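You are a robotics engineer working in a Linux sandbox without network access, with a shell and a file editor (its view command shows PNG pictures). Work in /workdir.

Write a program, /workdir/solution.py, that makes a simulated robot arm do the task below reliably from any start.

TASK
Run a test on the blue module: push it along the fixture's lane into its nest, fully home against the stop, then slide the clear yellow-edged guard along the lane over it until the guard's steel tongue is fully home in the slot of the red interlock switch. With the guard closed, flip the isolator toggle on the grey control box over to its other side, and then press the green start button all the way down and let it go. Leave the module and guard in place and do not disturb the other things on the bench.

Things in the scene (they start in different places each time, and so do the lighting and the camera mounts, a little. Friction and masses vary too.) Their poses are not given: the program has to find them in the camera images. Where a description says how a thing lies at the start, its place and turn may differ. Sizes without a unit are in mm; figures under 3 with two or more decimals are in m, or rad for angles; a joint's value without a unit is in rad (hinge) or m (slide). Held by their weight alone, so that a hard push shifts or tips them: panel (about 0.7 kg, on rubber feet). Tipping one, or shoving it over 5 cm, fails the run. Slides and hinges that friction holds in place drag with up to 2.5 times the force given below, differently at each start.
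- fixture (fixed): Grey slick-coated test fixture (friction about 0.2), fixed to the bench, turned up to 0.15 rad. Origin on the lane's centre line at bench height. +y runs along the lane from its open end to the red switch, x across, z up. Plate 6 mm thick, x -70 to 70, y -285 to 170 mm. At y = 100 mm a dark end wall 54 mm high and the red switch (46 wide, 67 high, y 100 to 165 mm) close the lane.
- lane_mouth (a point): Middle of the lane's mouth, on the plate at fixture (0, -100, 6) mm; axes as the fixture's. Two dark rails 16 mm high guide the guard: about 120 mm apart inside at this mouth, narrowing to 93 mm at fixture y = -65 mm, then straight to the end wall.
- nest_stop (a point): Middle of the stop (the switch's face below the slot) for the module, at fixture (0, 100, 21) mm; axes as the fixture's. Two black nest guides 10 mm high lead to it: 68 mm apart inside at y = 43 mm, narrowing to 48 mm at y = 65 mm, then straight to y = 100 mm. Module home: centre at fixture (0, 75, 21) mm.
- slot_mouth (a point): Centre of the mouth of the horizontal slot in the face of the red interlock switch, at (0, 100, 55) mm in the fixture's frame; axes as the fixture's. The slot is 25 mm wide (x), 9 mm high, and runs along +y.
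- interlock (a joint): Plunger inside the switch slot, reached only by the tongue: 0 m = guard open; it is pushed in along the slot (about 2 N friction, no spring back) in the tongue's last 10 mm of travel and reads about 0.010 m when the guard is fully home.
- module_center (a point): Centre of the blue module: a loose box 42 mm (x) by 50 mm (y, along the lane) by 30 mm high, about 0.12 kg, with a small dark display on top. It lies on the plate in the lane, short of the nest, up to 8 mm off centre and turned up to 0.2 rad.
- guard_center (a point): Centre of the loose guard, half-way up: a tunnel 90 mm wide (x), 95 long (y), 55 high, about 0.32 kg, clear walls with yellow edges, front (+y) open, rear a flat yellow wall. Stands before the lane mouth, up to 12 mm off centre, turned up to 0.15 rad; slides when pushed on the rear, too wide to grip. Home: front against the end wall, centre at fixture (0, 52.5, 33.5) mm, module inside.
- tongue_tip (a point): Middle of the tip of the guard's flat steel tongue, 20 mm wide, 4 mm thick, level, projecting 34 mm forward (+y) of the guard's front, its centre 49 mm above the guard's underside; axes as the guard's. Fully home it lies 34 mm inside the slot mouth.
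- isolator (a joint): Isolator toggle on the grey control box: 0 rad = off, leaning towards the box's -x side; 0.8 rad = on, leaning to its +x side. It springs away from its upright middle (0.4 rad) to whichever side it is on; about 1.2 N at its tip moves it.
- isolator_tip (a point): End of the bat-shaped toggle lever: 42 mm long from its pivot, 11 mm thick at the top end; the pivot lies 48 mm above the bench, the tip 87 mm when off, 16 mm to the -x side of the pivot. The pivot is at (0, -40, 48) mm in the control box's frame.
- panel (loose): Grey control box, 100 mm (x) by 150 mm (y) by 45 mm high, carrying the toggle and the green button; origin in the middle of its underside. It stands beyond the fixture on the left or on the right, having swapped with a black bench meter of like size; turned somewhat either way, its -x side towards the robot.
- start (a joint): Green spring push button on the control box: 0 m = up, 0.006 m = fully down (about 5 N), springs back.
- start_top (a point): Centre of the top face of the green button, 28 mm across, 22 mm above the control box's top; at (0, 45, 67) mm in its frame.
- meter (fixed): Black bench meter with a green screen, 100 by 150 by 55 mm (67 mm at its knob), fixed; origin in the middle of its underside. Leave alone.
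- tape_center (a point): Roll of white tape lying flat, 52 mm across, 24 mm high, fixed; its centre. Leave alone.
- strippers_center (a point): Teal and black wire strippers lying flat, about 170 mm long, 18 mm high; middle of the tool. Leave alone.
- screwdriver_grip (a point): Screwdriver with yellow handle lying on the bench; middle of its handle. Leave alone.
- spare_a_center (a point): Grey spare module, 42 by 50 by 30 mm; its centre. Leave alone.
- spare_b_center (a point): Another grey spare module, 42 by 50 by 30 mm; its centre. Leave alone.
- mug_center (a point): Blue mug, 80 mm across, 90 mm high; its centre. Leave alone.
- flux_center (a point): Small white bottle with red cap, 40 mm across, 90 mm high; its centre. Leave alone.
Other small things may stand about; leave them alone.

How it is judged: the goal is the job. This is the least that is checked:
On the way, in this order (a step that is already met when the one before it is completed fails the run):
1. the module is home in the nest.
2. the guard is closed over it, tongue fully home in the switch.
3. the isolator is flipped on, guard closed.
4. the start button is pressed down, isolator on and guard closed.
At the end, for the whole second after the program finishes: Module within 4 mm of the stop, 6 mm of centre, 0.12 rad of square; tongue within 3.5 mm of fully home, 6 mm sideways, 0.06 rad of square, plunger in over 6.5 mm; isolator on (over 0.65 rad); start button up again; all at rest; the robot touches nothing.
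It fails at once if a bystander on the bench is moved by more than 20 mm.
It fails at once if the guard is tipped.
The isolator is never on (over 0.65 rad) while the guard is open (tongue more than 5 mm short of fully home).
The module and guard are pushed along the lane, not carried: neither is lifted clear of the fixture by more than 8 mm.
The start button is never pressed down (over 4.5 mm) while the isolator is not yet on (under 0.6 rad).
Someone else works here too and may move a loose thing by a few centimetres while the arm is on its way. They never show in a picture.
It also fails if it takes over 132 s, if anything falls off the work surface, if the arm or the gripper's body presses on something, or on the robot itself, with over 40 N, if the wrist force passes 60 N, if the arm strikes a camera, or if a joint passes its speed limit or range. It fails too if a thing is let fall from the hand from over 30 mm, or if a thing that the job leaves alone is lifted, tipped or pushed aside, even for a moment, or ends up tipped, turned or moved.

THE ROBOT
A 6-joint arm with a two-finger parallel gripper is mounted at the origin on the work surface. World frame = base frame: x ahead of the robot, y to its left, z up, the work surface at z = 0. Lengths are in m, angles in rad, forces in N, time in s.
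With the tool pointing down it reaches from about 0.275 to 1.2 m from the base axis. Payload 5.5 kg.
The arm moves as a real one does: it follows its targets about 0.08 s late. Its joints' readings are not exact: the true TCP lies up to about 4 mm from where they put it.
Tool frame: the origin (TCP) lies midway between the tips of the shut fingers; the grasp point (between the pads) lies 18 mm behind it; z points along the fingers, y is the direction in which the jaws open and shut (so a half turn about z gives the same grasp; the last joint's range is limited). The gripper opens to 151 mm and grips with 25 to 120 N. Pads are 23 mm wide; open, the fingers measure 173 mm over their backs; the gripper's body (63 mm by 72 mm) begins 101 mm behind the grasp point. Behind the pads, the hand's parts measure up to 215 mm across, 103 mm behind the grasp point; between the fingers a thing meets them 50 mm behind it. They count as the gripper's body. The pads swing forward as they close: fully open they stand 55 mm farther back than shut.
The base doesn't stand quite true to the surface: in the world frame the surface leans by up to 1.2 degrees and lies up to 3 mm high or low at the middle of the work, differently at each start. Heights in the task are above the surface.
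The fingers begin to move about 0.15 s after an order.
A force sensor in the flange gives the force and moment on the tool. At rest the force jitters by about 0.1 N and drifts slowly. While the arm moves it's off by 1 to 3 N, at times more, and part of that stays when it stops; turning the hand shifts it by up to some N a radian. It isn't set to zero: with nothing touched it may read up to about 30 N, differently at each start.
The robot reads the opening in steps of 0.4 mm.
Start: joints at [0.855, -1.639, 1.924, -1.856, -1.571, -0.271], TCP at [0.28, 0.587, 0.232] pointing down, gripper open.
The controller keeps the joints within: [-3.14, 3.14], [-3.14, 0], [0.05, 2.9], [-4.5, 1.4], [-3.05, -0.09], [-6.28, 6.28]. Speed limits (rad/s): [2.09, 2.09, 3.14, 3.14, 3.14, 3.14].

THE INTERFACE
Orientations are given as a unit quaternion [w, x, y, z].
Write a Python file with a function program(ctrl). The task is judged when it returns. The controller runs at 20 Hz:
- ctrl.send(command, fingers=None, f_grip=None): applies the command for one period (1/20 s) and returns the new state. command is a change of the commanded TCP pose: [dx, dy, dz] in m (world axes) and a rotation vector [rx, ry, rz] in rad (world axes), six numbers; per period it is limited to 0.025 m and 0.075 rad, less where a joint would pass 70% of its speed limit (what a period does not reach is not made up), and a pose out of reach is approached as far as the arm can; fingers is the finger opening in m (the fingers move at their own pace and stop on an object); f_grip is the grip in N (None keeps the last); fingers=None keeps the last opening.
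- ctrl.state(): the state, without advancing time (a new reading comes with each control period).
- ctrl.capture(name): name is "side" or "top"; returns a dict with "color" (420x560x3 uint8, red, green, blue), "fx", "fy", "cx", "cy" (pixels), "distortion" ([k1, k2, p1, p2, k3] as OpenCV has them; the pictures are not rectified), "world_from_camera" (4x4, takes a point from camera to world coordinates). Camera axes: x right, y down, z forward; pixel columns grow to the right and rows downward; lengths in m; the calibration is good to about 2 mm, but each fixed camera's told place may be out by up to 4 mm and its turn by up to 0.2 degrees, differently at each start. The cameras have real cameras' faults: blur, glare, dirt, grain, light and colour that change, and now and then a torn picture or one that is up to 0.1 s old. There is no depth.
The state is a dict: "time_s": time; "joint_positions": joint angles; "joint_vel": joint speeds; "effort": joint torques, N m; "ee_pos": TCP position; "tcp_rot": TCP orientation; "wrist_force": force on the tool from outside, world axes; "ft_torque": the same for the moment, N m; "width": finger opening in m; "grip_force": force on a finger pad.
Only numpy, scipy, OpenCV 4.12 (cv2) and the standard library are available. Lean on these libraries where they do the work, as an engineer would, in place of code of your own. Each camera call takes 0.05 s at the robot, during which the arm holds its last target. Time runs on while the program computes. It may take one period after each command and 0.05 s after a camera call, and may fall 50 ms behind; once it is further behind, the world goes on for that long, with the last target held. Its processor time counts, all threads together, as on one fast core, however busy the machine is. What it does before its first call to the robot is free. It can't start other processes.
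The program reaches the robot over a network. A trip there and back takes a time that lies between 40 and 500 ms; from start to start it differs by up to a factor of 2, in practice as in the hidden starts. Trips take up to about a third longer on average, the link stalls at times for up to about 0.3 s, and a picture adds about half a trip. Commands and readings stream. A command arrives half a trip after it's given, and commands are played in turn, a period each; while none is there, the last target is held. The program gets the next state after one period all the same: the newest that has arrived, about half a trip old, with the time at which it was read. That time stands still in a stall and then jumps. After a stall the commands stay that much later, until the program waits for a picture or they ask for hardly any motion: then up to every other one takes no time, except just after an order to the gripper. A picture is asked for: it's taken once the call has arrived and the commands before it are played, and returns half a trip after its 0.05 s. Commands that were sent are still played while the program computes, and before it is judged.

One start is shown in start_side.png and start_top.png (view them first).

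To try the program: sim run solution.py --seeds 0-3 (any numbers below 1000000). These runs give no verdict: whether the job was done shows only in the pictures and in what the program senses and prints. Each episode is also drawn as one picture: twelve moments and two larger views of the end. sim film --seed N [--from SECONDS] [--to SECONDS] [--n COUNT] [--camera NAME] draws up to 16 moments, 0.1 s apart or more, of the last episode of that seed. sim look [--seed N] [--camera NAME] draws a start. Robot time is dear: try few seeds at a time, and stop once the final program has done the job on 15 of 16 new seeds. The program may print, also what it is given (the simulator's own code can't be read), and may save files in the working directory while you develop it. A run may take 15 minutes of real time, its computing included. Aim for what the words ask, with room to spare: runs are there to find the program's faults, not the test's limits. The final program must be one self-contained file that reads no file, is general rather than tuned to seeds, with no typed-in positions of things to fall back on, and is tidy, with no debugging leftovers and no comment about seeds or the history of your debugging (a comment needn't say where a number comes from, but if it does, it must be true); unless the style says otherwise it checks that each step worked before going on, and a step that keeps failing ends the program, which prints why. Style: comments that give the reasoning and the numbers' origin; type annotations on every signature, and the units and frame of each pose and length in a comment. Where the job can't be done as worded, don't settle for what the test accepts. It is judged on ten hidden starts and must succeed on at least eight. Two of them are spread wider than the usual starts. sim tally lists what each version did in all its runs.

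View /workdir/start_side.png

View /workdir/start_top.png

```bash
cd /workdir; ls -la; sim --help; sim run --help; sim look --help; sim film --help; nproc; python3 -V
```

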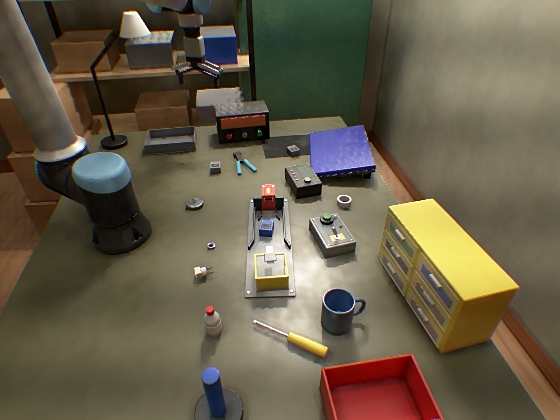

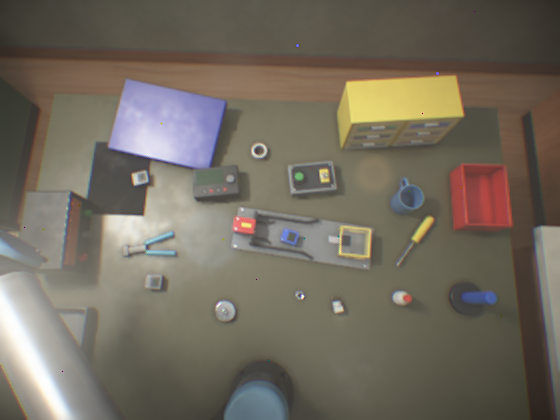

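```text
total 532
drwxr-xr-x  3 agent agent   4096 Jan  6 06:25 .
drwxr-xr-x 23 root  root    4096 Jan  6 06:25 ..
drwxr-xr-x  2 agent agent   4096 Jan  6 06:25 pics
-rw-r--r--  1 agent agent 312858 Jan  1  1970 start_side.png
-rw-r--r--  1 agent agent 213480 Jan  1  1970 start_top.png
usage: sim [-h] {run,look,film,tally} ...

positional arguments:
  {run,look,film,tally}

options:
  -h, --help            show this help message and exit
usage: sim run [-h] [--seeds SEEDS] [--film] program

positional arguments:
  program

options:
  -h, --help     show this help message and exit
  --seeds SEEDS
  --film
usage: sim look [-h] [--seed SEED] [--camera CAMERA]

options:
  -h, --help       show this help message and exit
  --seed SEED
  --camera CAMERA
usage: sim film [-h] [--seed SEED] [--from START] [--to STOP] [--n N]
                [--camera CAMERA]

options:
  -h, --help       show this help message and exit
  --seed SEED
  --from START
  --to STOP
  --n N
  --camera CAMERA
4
Python 3.13.15
```

```bash
cd /workdir; mkdir -p data; sim look --seed 1; sim look --seed 2 --camera top; ls pics; 
cat > grab.py <<'E'
import numpy as np, pickle, time, os
def program(ctrl):
    s=ctrl.state(); print(s)
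    out={'side':[],'top':[]}
    for i in range(4):
        for n in out:
            out[n].append(ctrl.capture(n))
            print(n, ctrl.state()['time_s'])
    for n in out: print({k:v for k,v in out[n][0].items() if k!='color'})
    k=len(os.listdir('/workdir/data'))
    pickle.dump(out,open('/workdir/data/g%d.pkl'%k,'wb'))
E
sim run grab.py --seeds 0; ls data pics; python3 -c "import matplotlib, cv2, scipy; print(scipy.__version__)"
```

```text
picture: /workdir/pics/look_1.png
picture: /workdir/pics/look_2.png
look_1.png
look_2.png
seed 0: ran (5.49 s)
  peaks (forces smoothed over 0.04 s; joint_speed as a share of its limit): {'wrist_N': 0.04, 'joint_speed': 0.0}
  printed:
    {'time_s': 0.0, 'joint_positions': array([ 0.85499256, -1.63870382,  1.92421375, -1.85629736, -1.57079913,
           -0.27101903]), 'joint_vel': array([ 0.00128037, -0.00068534, -0.00208745, -0.0013265 , -0.00108261,
           -0.00035725]), 'effort': array([-2.16589948e-02, -4.11171585e+01, -4.69830457e+01, -4.52607827e+00,
           -2.31533597e-02,  1.37320776e-02]), 'ee_pos': array([0.27969034, 0.5867564 , 0.23200376]), 'tcp_rot': array([ 2.62630022e-06,  8.45654650e-01,  5.33730469e-01, -3.86068176e-06]), 'wrist_force': array([  5.74412773,  11.06428426, -18.53421101]), 'ft_torque': array([ 0.25766712, -0.33231978, -0.11716372]), 'grip_force': 0.0, 'width': 0.15084}
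    side 0.3833
    top 0.8833
    side 1.425
    top 1.95
    side 2.4833
    top 3.0083
    side 3.525
    top 4.0333
    {'fx': 378.0991666666667, 'fy': 377.6208333333334, 'cx': 283.57166666666666, 'cy': 209.75083333333333, 'distortion': array([-0.0562 ,  0.06441,  0.0006 ,  0.00081, -0.02084]), 'world_from_camera': array([[ 0.98934099, -0.07935161,  0.12209724,  0.38822955],
           [-0.14548157, -0.57482178,  0.80524222, -1.04255363],
           [ 0.00628689, -0.81442203, -0.58023895,  0.79037711],
           [ 0.        ,  0.        ,  0.        ,  1.        ]])}
    {'fx': 374.346875, 'fy': 374.346875, 'cx': 278.54625000000004, 'cy': 209.7975, 'distortion': array([0., 0., 0., 0., 0.]), 'world_from_camera': array([[-0.0229709 , -0.97482044,  0.22180497,  0.28051308],
           [-0.99964891,  0.02532713,  0.00778421, -0.07003725],
           [-0.01320589, -0.22154828, -0.97505998,  1.19516874],
           [ 0.        ,  0.        ,  0.        ,  1.        ]])}
1 run
data:
g0.pkl

pics:
look_1.png
look_2.png
Traceback (most recent call last):
  File "<string>", line 1, in <module>
    import matplotlib, cv2, scipy; print(scipy.__version__)
    ^^^^^^^^^^^^^^^^^^^^^^^^^^^^^
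ModuleNotFoundError: No module named 'matplotlib'
```

View /workdir/pics/look_1.png

View /workdir/pics/look_2.png

```bash
cd /workdir; cat > v.py <<'E'
import pickle,cv2,numpy as np
d=pickle.load(open('data/g0.pkl','rb'))
for n in d:
    im=np.median([c['color'] for c in d[n]],0).astype(np.uint8)
    cv2.imwrite(f'pics/{n}.png',cv2.resize(im[...,::-1],None,fx=2,fy=2,interpolation=cv2.INTER_CUBIC))
E
python3 v.py; python3 -c "
import cv2
for i in (1,2): print(cv2.imread(f'pics/look_{i}.png').shape)"
```

View /workdir/pics/top.png

View /workdir/pics/side.png

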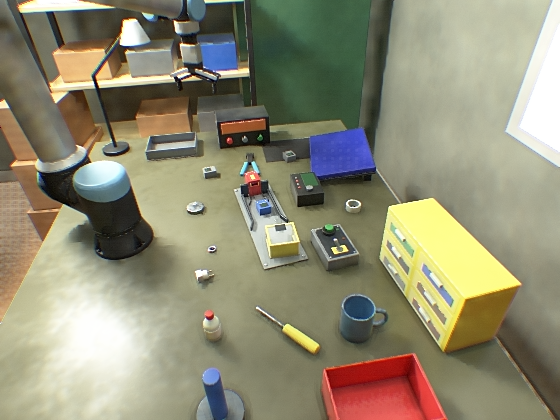

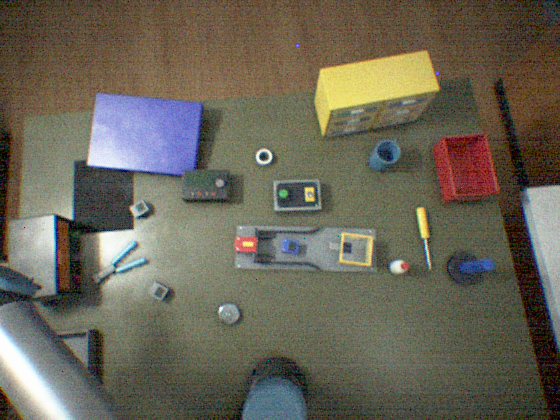

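```text
(420, 560, 3)
(420, 560, 3)
```

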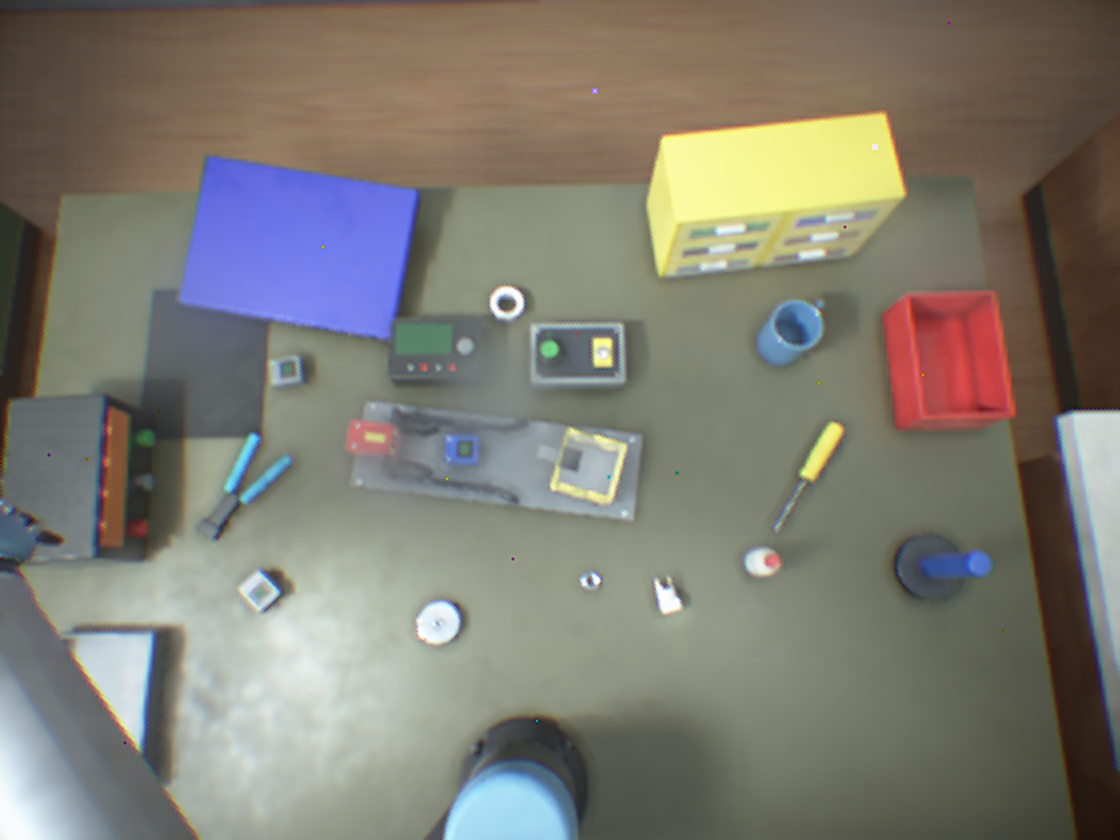

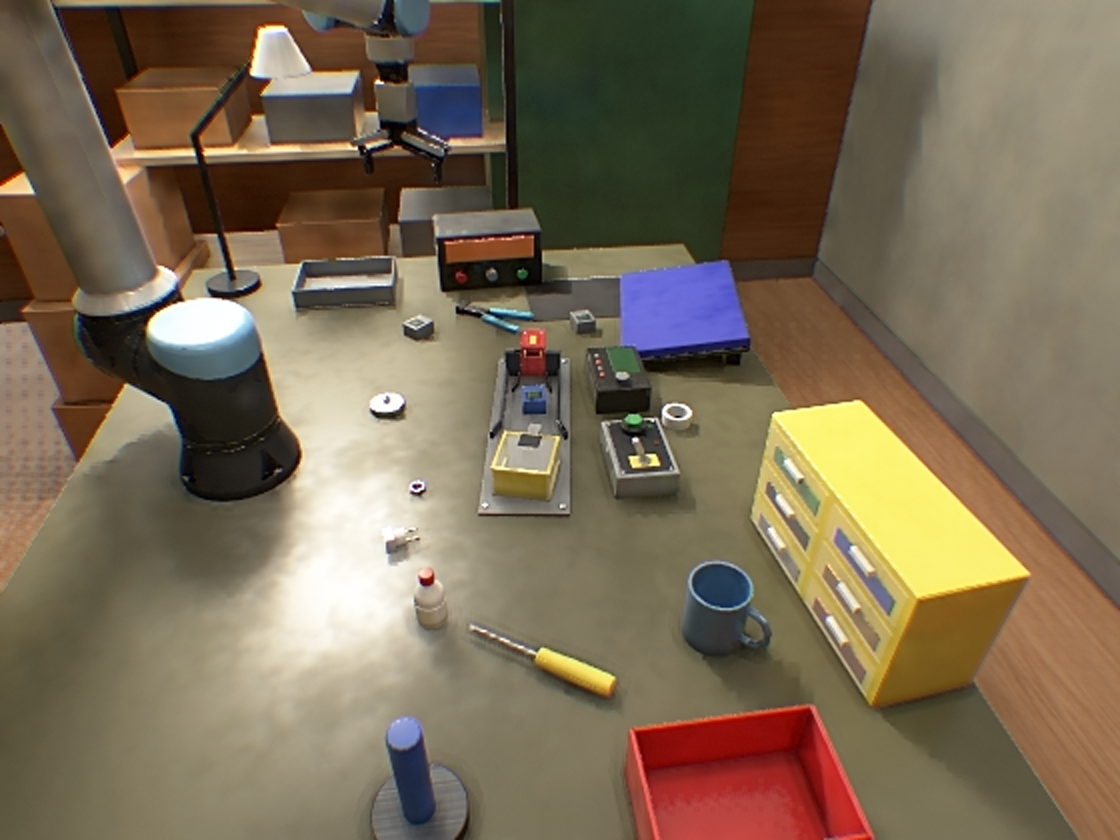

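```bash
cd /workdir; cat > grab.py <<'E'
import numpy as np, pickle
def program(ctrl):
    out={'side':[],'top':[]}
    for i in range(3):
        for n in out:
            out[n].append(ctrl.capture(n))
    pickle.dump(out,open('/workdir/data/last.pkl','wb'))
E
for s in $(seq 1 15); do sim run grab.py --seeds $s | head -1; mv data/last.pkl data/g$s.pkl; done
cat > v.py <<'E'
import pickle,cv2,numpy as np
def proj(c,P):
    T=np.linalg.inv(c['world_from_camera']);K=np.array([[c['fx'],0,c['cx']],[0,c['fy'],c['cy']],[0,0,1]])
    return cv2.projectPoints(np.array(P,float).reshape(-1,3),cv2.Rodrigues(T[:3,:3])[0],T[:3,3],K,c['distortion'])[0].reshape(-1,2)
for n,(w,h) in (('top',(200,130)),('side',(150,150))):
  for half in (0,1):
    t=[]
    for s in range(half*8,half*8+8):
        d=pickle.load(open(f'data/g{s}.pkl','rb'))
        im=np.median([c['color'] for c in d[n]],0).astype(np.uint8)
        u,v=proj(d[n][0],[0.52,-0.05,0.02])[0].astype(int)
        t.append(cv2.resize(im[v-h//2:v+h//2,u-w//2:u+w//2,::-1],None,fx=3,fy=3,interpolation=cv2.INTER_CUBIC))
    t.append(t[0]*0)
    cv2.imwrite(f'pics/{n}{half}.png',np.vstack([np.hstack(t[i*3:i*3+3]) for i in range(3)]))
E
python3 v.py
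```

View /workdir/pics/top0.png

View /workdir/pics/top1.png

View /workdir/pics/side0.png

View /workdir/pics/side1.png

```text
seed 1: ran (5.75 s)
seed 2: ran (5.4 s)
seed 3: ran (5.38 s)
seed 4: ran (5.48 s)
seed 5: ran (4.0 s)
seed 6: ran (4.11 s)
seed 7: ran (5.36 s)
seed 8: ran (4.28 s)
seed 9: ran (5.18 s)
seed 10: ran (5.86 s)
seed 11: ran (4.08 s)
seed 12: ran (4.7 s)
seed 13: ran (5.52 s)
seed 14: ran (5.07 s)
seed 15: ran (5.18 s)
```

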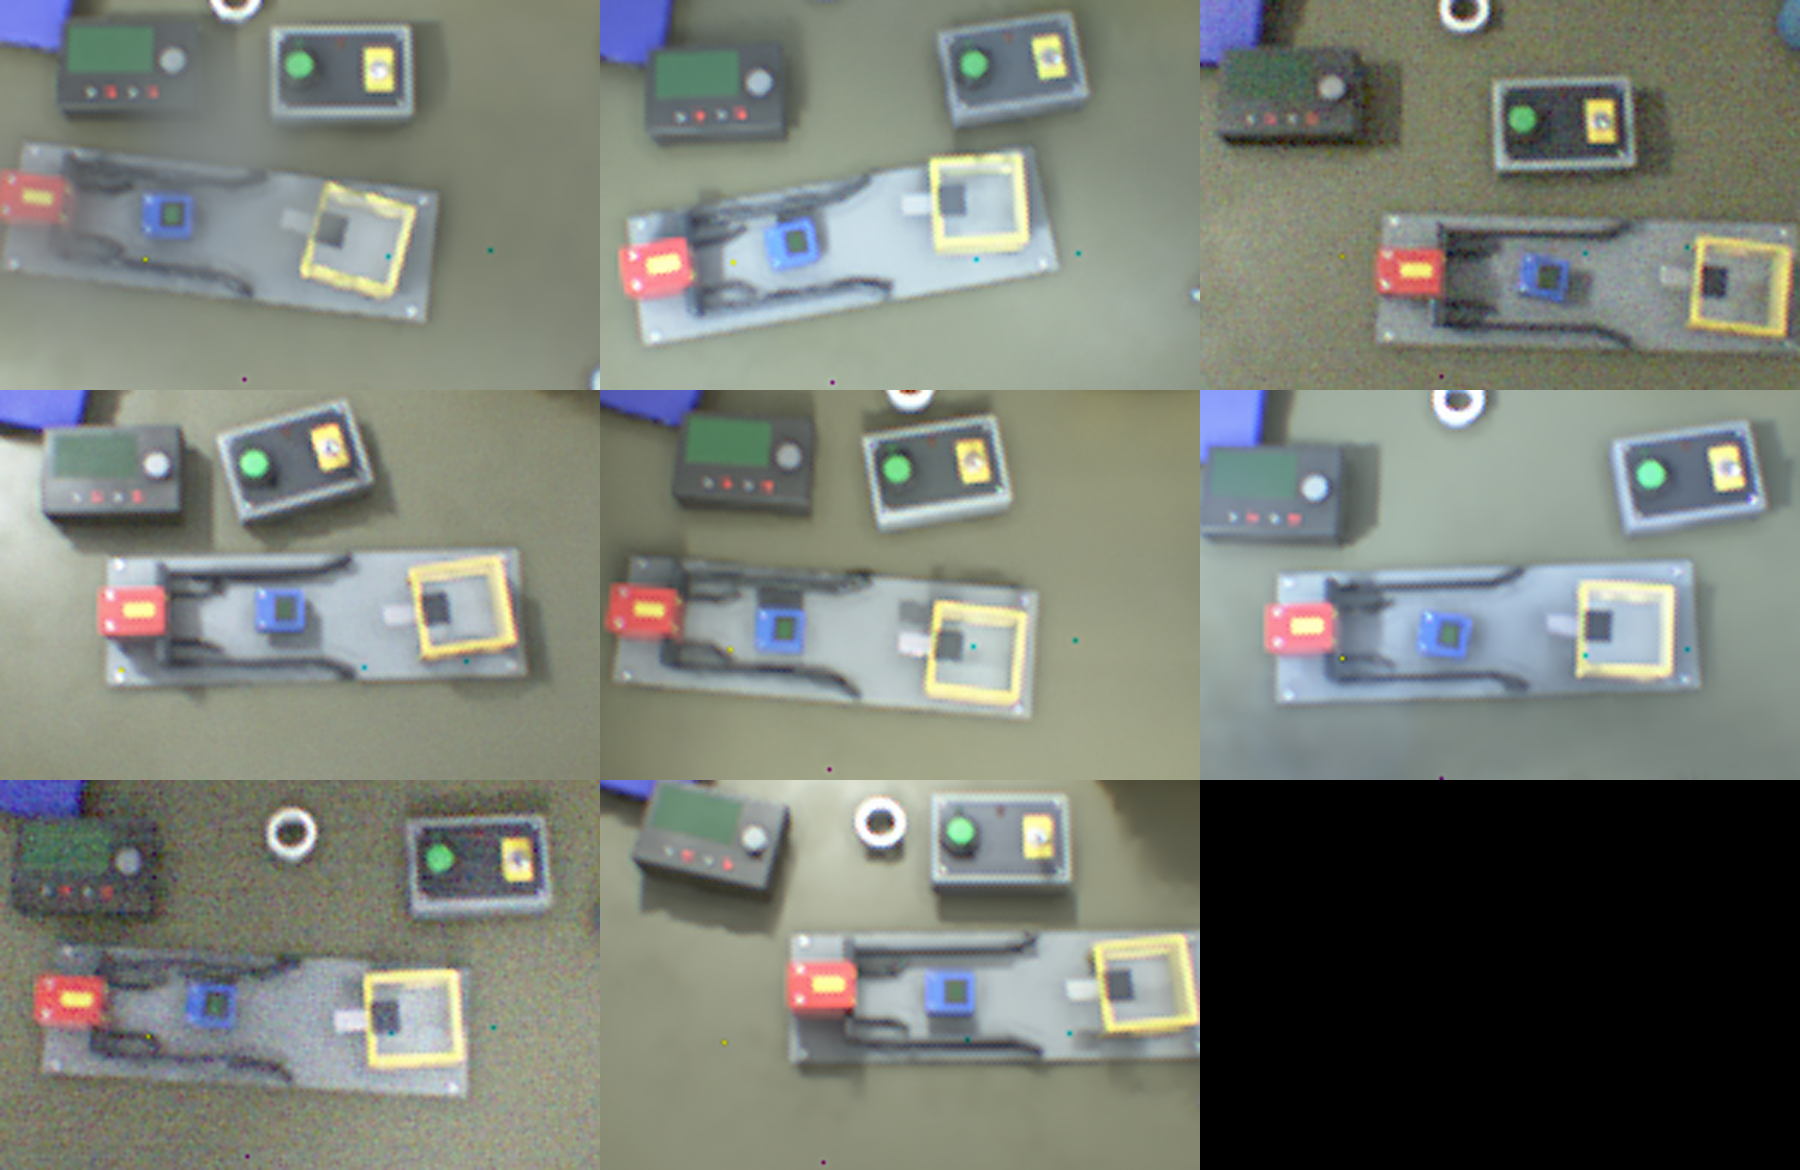

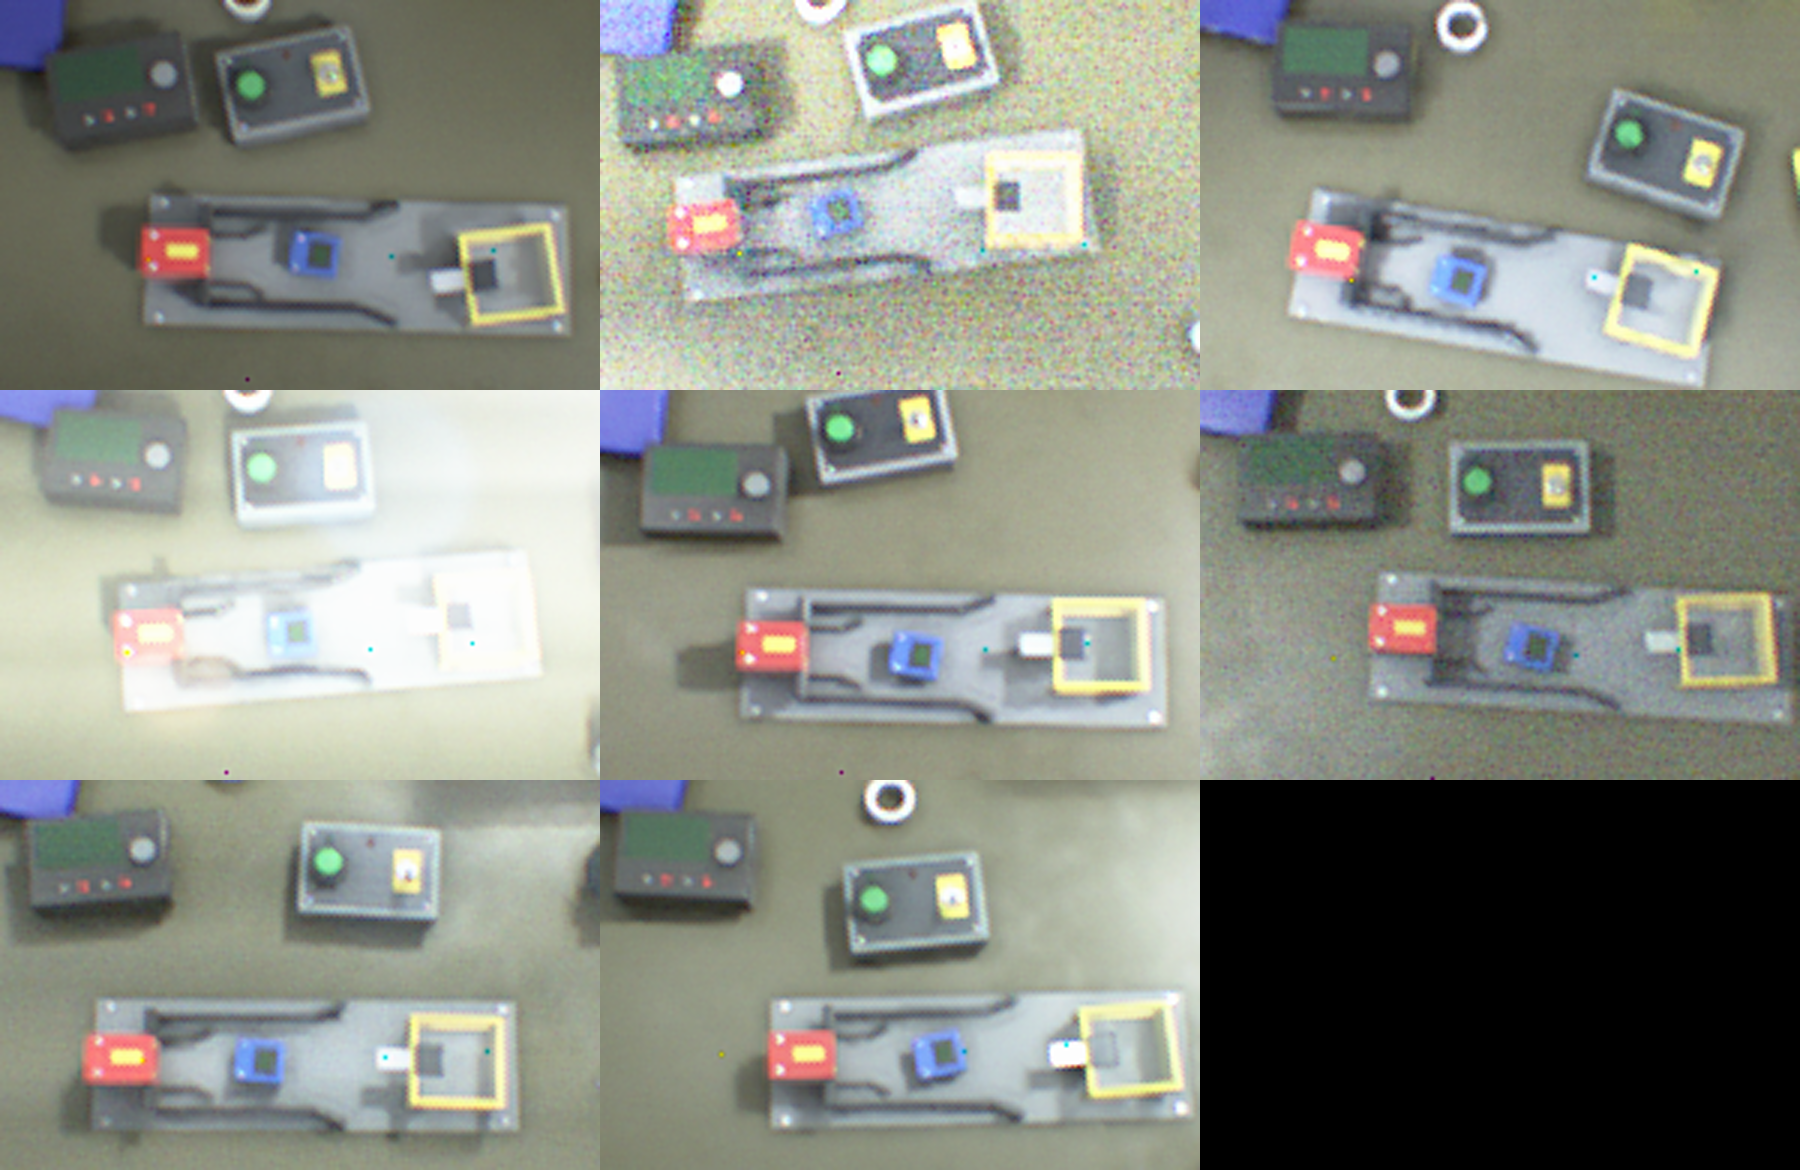

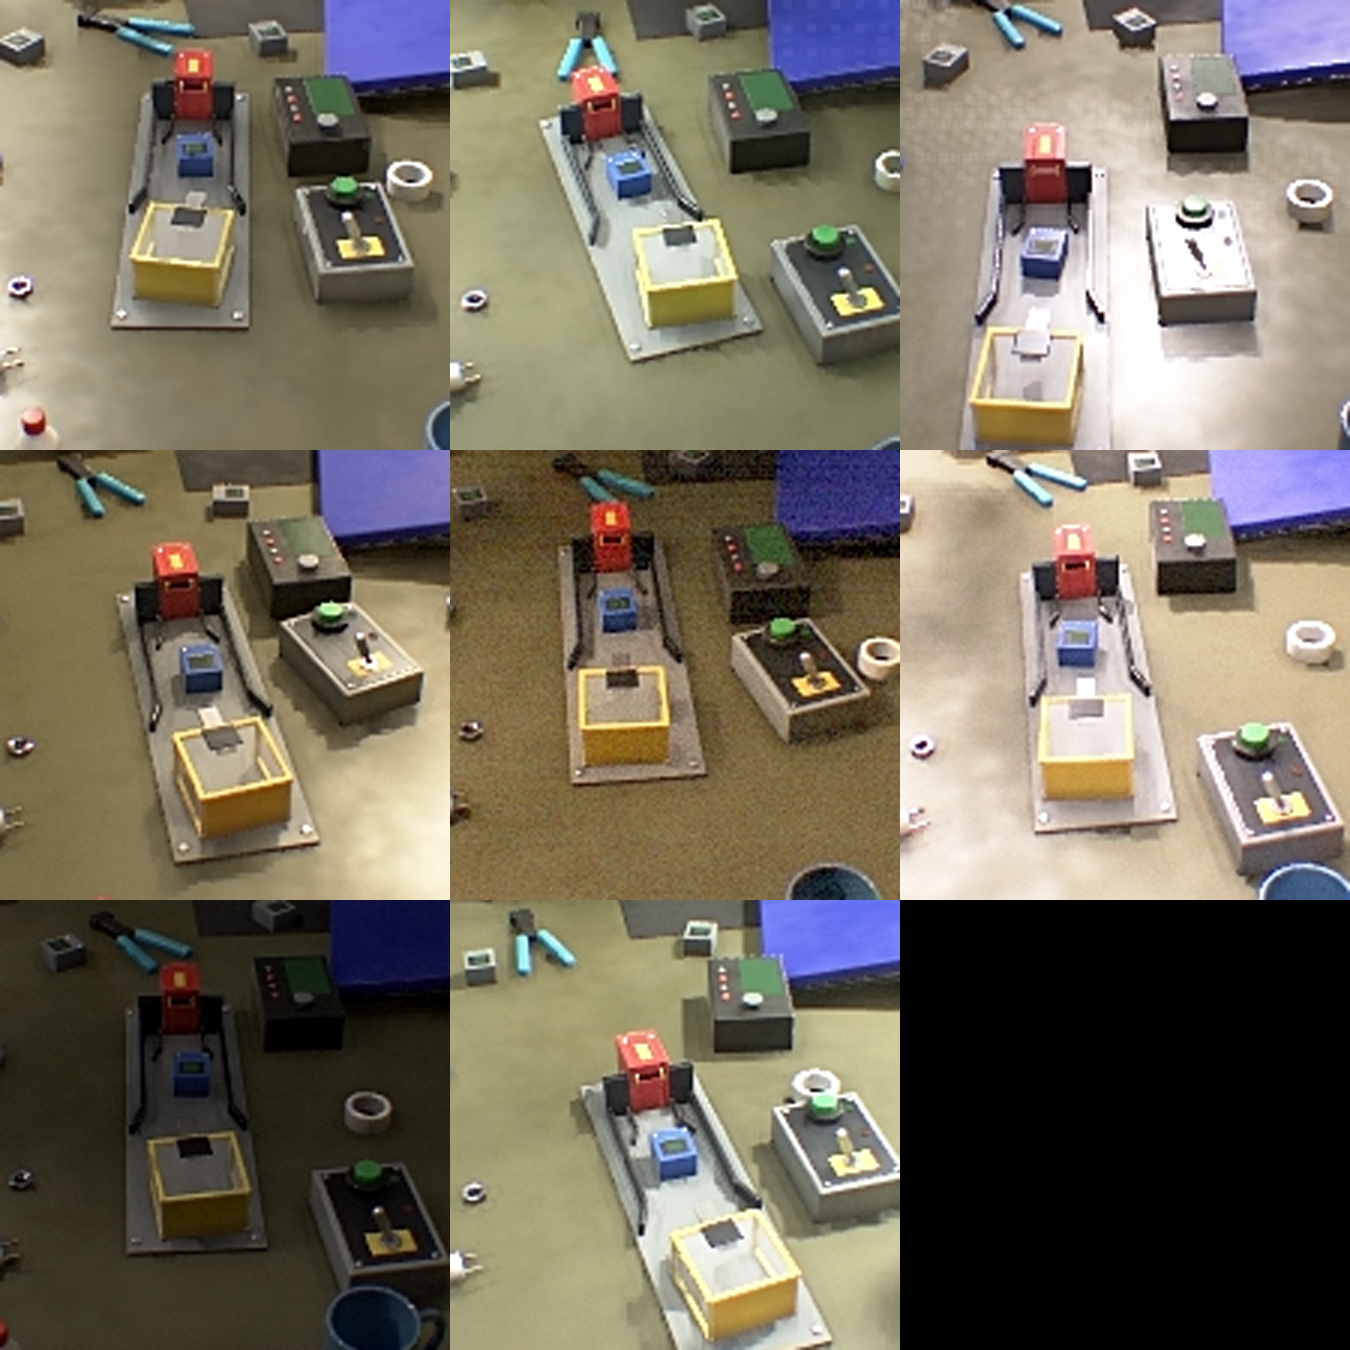

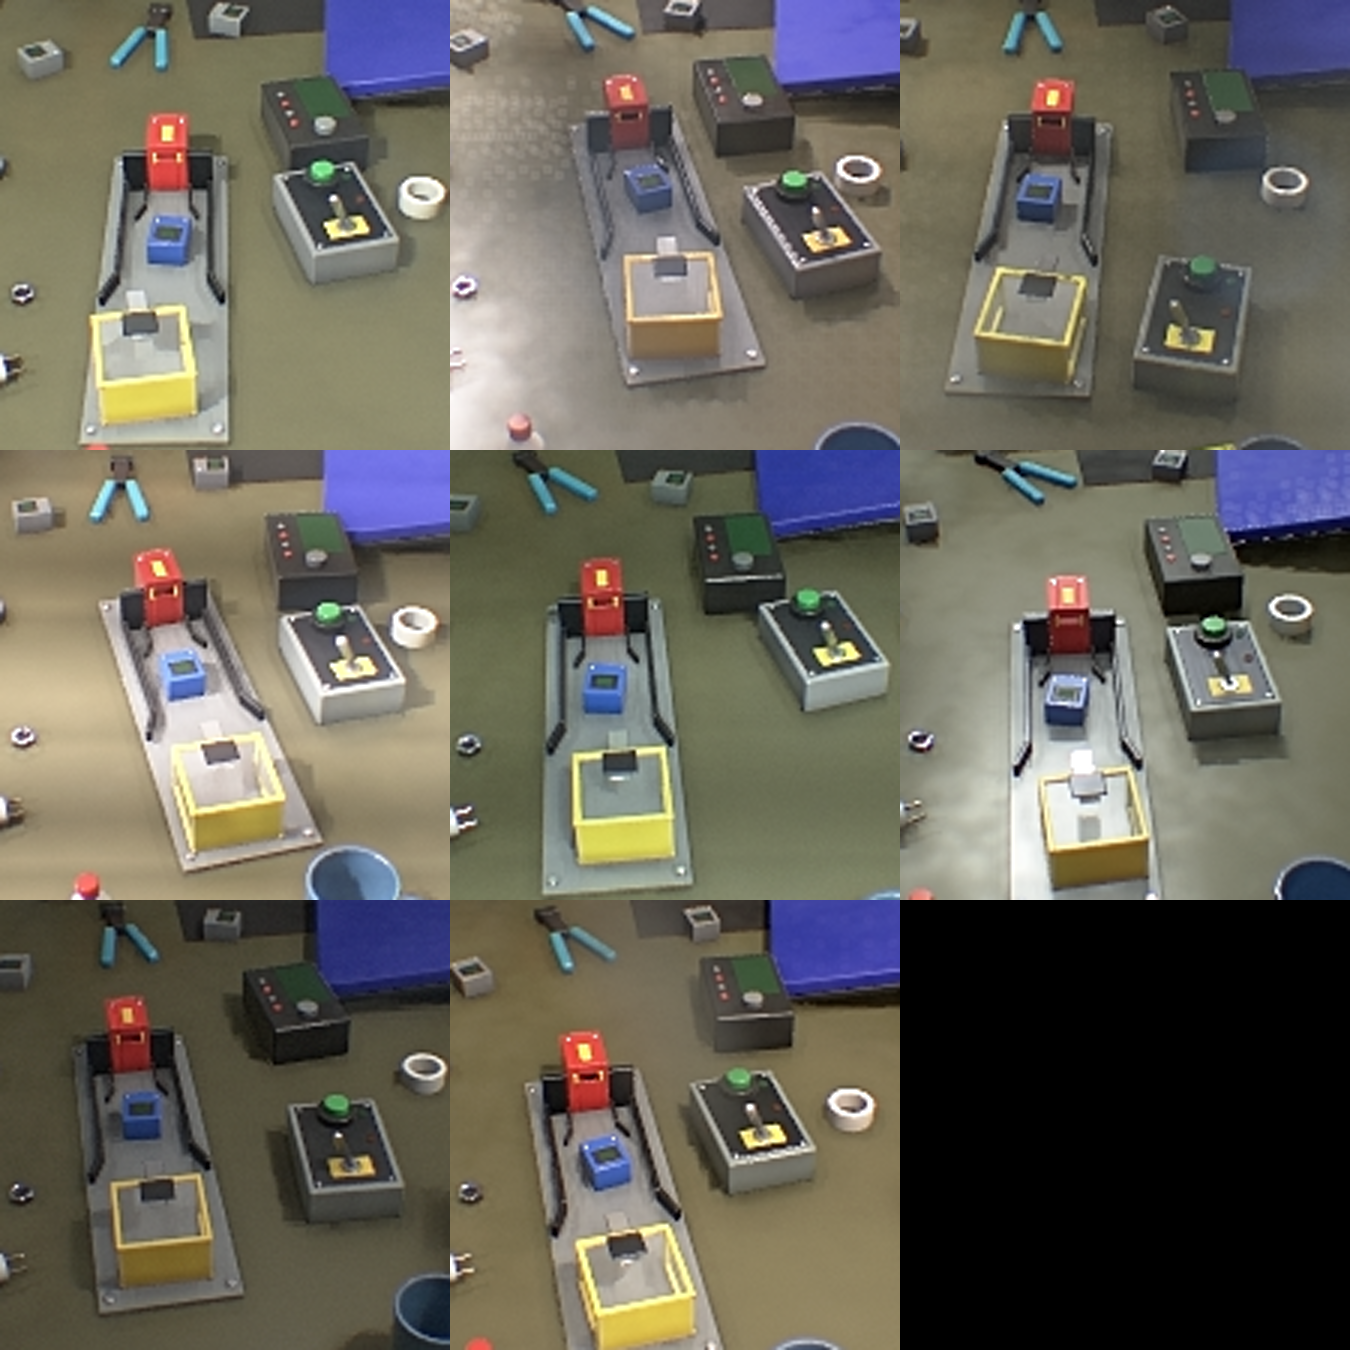

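```bash
cd /workdir; cat > vis.py <<'E'
from __future__ import annotations

from dataclasses import dataclass
from typing import Any, Callable, Sequence

import cv2
import numpy as np
from scipy.spatial.transform import Rotation
from scipy.special import expit

MM = 1e-3
Array = np.ndarray
Colour = tuple[int, int, int]

BENCH, GREY, DARK, STEEL = (125, 125, 105), (150, 152, 155), (50, 50, 55), (190, 190, 190)
RED, YELLOW, BLUE, GREEN = (215, 65, 65), (235, 210, 90), (75, 115, 210), (75, 190, 95)


@dataclass
class Solid:
    quads: Array
    colour: Colour

    def placed(self, pose: Array) -> Solid:
        return Solid(self.quads @ pose[:3, :3].T + pose[:3, 3], self.colour)


def pose_of(x, y, yaw, z=0.0):
    c, s = np.cos(yaw), np.sin(yaw)
    return np.array([[c, -s, 0, x], [s, c, 0, y], [0, 0, 1, z], [0, 0, 0, 1.0]])


def prism(outline, z0, z1, colour):
    low = np.c_[np.array(outline, float), np.full(4, z0)] * MM
    high = low + [0, 0, (z1 - z0) * MM]
    sides = [[low[i], low[(i + 1) % 4], high[(i + 1) % 4], high[i]] for i in range(4)]
    return Solid(np.array([high] + (sides if z1 > z0 else [])), colour)


def box(x0, x1, y0, y1, z0, z1, colour):
    return prism([(x0, y0), (x1, y0), (x1, y1), (x0, y1)], z0, z1, colour)


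def rail_pair(start, end, thick, z1):
    (xa, ya), (xb, yb) = start, end
    right = [(xa, ya), (xa + thick, ya), (xb + thick, yb), (xb, yb)]
    left = [(-x, y) for x, y in reversed(right)]
    return [prism(o, 6, z1, DARK) for o in (right, left)]


def disc(x, y, r, z, colour):
    p = [(x + r * np.cos(a), y + r * np.sin(a), z) for a in np.arange(8) * np.pi / 4]
    p = np.array(p) * MM
    return Solid(np.array([p[[0, 1, 2, 3]], p[[0, 3, 4, 7]], p[[4, 5, 6, 7]]]), colour)

D = dict(wall_x=55, wall_y=108, wall_z=60, sw_z=73, lab_x=8, lab_y0=112, lab_y1=142, rail_t=8, rail_z=22, nest_t=5,
         dis_x=12, dis_y0=-15, dis_y1=7, bar=6, blk_x=15, blk_y=22, blk_z=57,
         face_x=43, face_y=68, yl_x=22, yl_y0=-55, yl_y1=-25, col_r=19, col_z=53, btn_r=14, box_z0=0)
def fixture(D=D):
    return [box(-70, 70, -285, 170, 0, 6, GREY),
        box(-D['wall_x'], D['wall_x'], 100, D['wall_y'], 6, D['wall_z'], DARK),
        box(-23, 23, 100, 165, 6, D['sw_z'], RED),
        box(-D['lab_x'], D['lab_x'], D['lab_y0'], D['lab_y1'], D['sw_z'], D['sw_z'], YELLOW),
        *rail_pair((24, 65), (24, 100), D['nest_t'], 16), *rail_pair((34, 43), (24, 65), D['nest_t'], 16),
        *rail_pair((46.5, -65), (46.5, 100), D['rail_t'], D['rail_z']), *rail_pair((60, -100), (46.5, -65), D['rail_t'], D['rail_z'])]
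def module(D=D):
    return [box(-21, 21, -25, 25, 6, 36, BLUE), box(-D['dis_x'], D['dis_x'], D['dis_y0'], D['dis_y1'], 36, 36, DARK)]
def guard(D=D):
    b=D['bar']
    return [box(-10, 10, 47.5, 81.5, 53, 57, STEEL),
        box(-45, 45, 47.5-b, 47.5, 61-b, 61, YELLOW),
        box(-D['blk_x'], D['blk_x'], D['blk_y'], 47.5-b/2, D['blk_z'], D['blk_z'], DARK),
        box(-45, -45+b, -47.5, 47.5, 61-b, 61, YELLOW), box(45-b, 45, -47.5, 47.5, 61-b, 61, YELLOW),
        box(-45, 45, -47.5, -47.5+b, 6, 61, YELLOW)]
def cylinder(x,y,r,z0,z1,colour):
    k=r*0.92
    return [prism([(x+ (k*1.2)*np.cos(a+o), y+(k*1.2)*np.sin(a+o)) for a in np.arange(4)*np.pi/2],z0,z1,colour) for o in (0,np.pi/4)]
def panel(D=D):
    return [box(-50, 50, -75, 75, D['box_z0'], 45, GREY),
        box(-D['face_x'], D['face_x'], -D['face_y'], D['face_y'], 45, 45, DARK),
        box(-D['yl_x'], D['yl_x'], D['yl_y0'], D['yl_y1'], 45, 45, YELLOW),
        disc(0,45,D['btn_r']*1.05,62,GREEN), disc(0,45,D['btn_r']*1.05,67,GREEN)]

@dataclass
class View:
    image: Array
    matrix: Array
    distortion: Array
    pose: Array
    shift: Array

    def project(self, points):
        local = (points.reshape(-1, 3) - self.pose[:3, 3]) @ self.pose[:3, :3]
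        pixels = cv2.projectPoints(local, np.zeros(3), np.zeros(3), self.matrix, self.distortion)[0]
        return pixels.reshape(*points.shape[:-1], 2) + self.shift

def make_view(shots, shift=np.zeros(2)):
    c = shots[0]
    image = np.median([s["color"] for s in shots], axis=0).astype(np.float32)
    matrix = np.array([[c["fx"], 0, c["cx"]], [0, c["fy"], c["cy"]], [0, 0, 1]])
    return View(image, matrix, np.array(c["distortion"], float), np.array(c["world_from_camera"]), shift)
E
cat > t1.py <<'E'
import pickle,numpy as np,cv2
for s in range(16):
    d=pickle.load(open(f'data/g{s}.pkl','rb'))
    r=[]
    for n in d:
        ims=np.array([c['color'] for c in d[n]],float); m=np.median(ims,0)
        r.append([ (round(np.abs(i-m).mean(),1), round(np.abs(i-m).mean((1,2)).max(),1)) for i in ims[:3]])
    print(s,str(r).replace('np.float64',''), d['side'][0]['world_from_camera'][:3,3].round(2), d['top'][0]['world_from_camera'][:3,3].round(2))
E
python3 t1.py; python3 -c "import cv2,scipy,numpy;print(cv2.__version__,scipy.__version__,numpy.__version__)"; for s in 20 21 22 23 24 25 26 27 28 29 30 31; do sim look --seed $s --camera top >/dev/null; done; python3 -c "
import cv2,numpy as np
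t=[cv2.imread(f'/workdir/pics/look_{s}.png')[80:350,80:500] for s in range(20,32)]
cv2.imwrite('/workdir/pics/looks.png',np.vstack([np.hstack(t[i*4:i*4+4]) for i in range(3)]))"
```

View /workdir/pics/looks.png

```text
0 [[((0.6), (0.7)), ((0.6), (0.8)), ((0.6), (0.7))], [((0.1), (0.2)), ((0.1), (0.2)), ((0.1), (0.2))]] [ 0.39 -1.04  0.79] [ 0.28 -0.07  1.2 ]
1 [[((1.4), (2.7)), ((0.4), (1.1)), ((1.4), (2.8))], [((0.4), (0.6)), ((0.4), (0.7)), ((0.4), (0.6))]] [ 0.4  -1.02  0.82] [ 0.29 -0.05  1.22]
2 [[((0.5), (0.7)), ((0.5), (0.7)), ((0.5), (0.8))], [((5.2), (8.7)), ((5.1), (10.0)), ((5.6), (9.0))]] [ 0.38 -1.03  0.82] [ 0.27 -0.05  1.22]
3 [[((1.2), (1.8)), ((1.2), (2.1)), ((1.3), (3.0))], [((1.6), (2.6)), ((1.6), (2.5)), ((1.6), (2.9))]] [ 0.35 -1.02  0.79] [ 0.26 -0.05  1.21]
4 [[((5.8), (9.7)), ((5.6), (9.3)), ((6.2), (11.9))], [((5.0), (10.4)), ((0.7), (2.9)), ((1.2), (3.4))]] [ 0.41 -1.04  0.84] [ 0.28 -0.06  1.23]
5 [[((2.2), (4.3)), ((2.2), (4.7)), ((2.2), (4.6))], [((0.1), (0.1)), ((0.1), (0.1)), ((0.1), (0.1))]] [ 0.37 -1.04  0.8 ] [ 0.27 -0.06  1.21]
6 [[((4.0), (8.7)), ((0.9), (3.2)), ((1.6), (4.0))], [((6.7), (18.9)), ((6.9), (12.6)), ((7.4), (15.0))]] [ 0.4  -1.04  0.81] [ 0.32 -0.07  1.21]
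7 [[((1.5), (3.3)), ((0.8), (2.0)), ((1.5), (3.2))], [((0.3), (0.5)), ((0.1), (0.2)), ((0.3), (0.4))]] [ 0.36 -1.05  0.8 ] [ 0.25 -0.07  1.2 ]
8 [[((0.8), (1.6)), ((0.8), (1.3)), ((0.8), (1.3))], [((0.7), (1.8)), ((2.6), (5.1)), ((1.4), (2.6))]] [ 0.41 -1.03  0.84] [ 0.3  -0.03  1.21]
9 [[((0.8), (1.4)), ((1.1), (2.1)), ((0.5), (1.0))], [((10.7), (19.9)), ((10.9), (22.1)), ((10.9), (18.5))]] [ 0.41 -1.01  0.83] [ 0.29 -0.04  1.22]
10 [[((7.6), (17.8)), ((3.2), (10.7)), ((2.6), (10.6))], [((1.8), (2.7)), ((1.8), (3.2)), ((1.8), (2.8))]] [ 0.42 -1.02  0.83] [ 0.32 -0.06  1.23]
11 [[((8.5), (22.8)), ((23.8), (48.9)), ((3.6), (20.5))], [((7.6), (20.3)), ((20.6), (45.6)), ((2.8), (17.7))]] [ 0.39 -1.03  0.84] [ 0.26 -0.05  1.22]
12 [[((12.0), (23.7)), ((2.0), (5.7)), ((1.4), (5.5))], [((1.8), (2.8)), ((1.8), (3.0)), ((1.8), (3.1))]] [ 0.36 -1.01  0.84] [ 0.27 -0.03  1.21]
13 [[((0.5), (0.7)), ((0.6), (0.7)), ((0.5), (0.7))], [((5.5), (7.7)), ((5.5), (8.7)), ((5.5), (9.2))]] [ 0.38 -1.03  0.82] [ 0.31 -0.06  1.22]
14 [[((1.1), (1.6)), ((1.1), (1.8)), ((1.3), (2.6))], [((8.8), (25.3)), ((5.7), (18.7)), ((9.4), (26.4))]] [ 0.37 -1.03  0.82] [ 0.28 -0.04  1.21]
15 [[((1.2), (2.8)), ((2.0), (4.2)), ((0.6), (1.9))], [((1.2), (2.3)), ((1.2), (2.0)), ((1.2), (2.1))]] [ 0.38 -1.04  0.81] [ 0.27 -0.06  1.22]
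4.12.0 1.16.1 2.3.5
[ WARN:0@0.025] global loadsave.cpp:275 findDecoder imread_('/workdir/pics/look_20.png'): can't open/read file: check file path/integrity
Traceback (most recent call last):
  File "<string>", line 3, in <module>
    t=[cv2.imread(f'/workdir/pics/look_{s}.png')[80:350,80:500] for s in range(20,32)]
       ~~~~~~~~~~~~~~~~~~~~~~~~~~~~~~~~~~~~~~~~~^^^^^^^^^^^^^^^
TypeError: 'NoneType' object is not subscriptable
```

```text
The path /workdir/pics/looks.png does not exist. Please provide a valid path.
```

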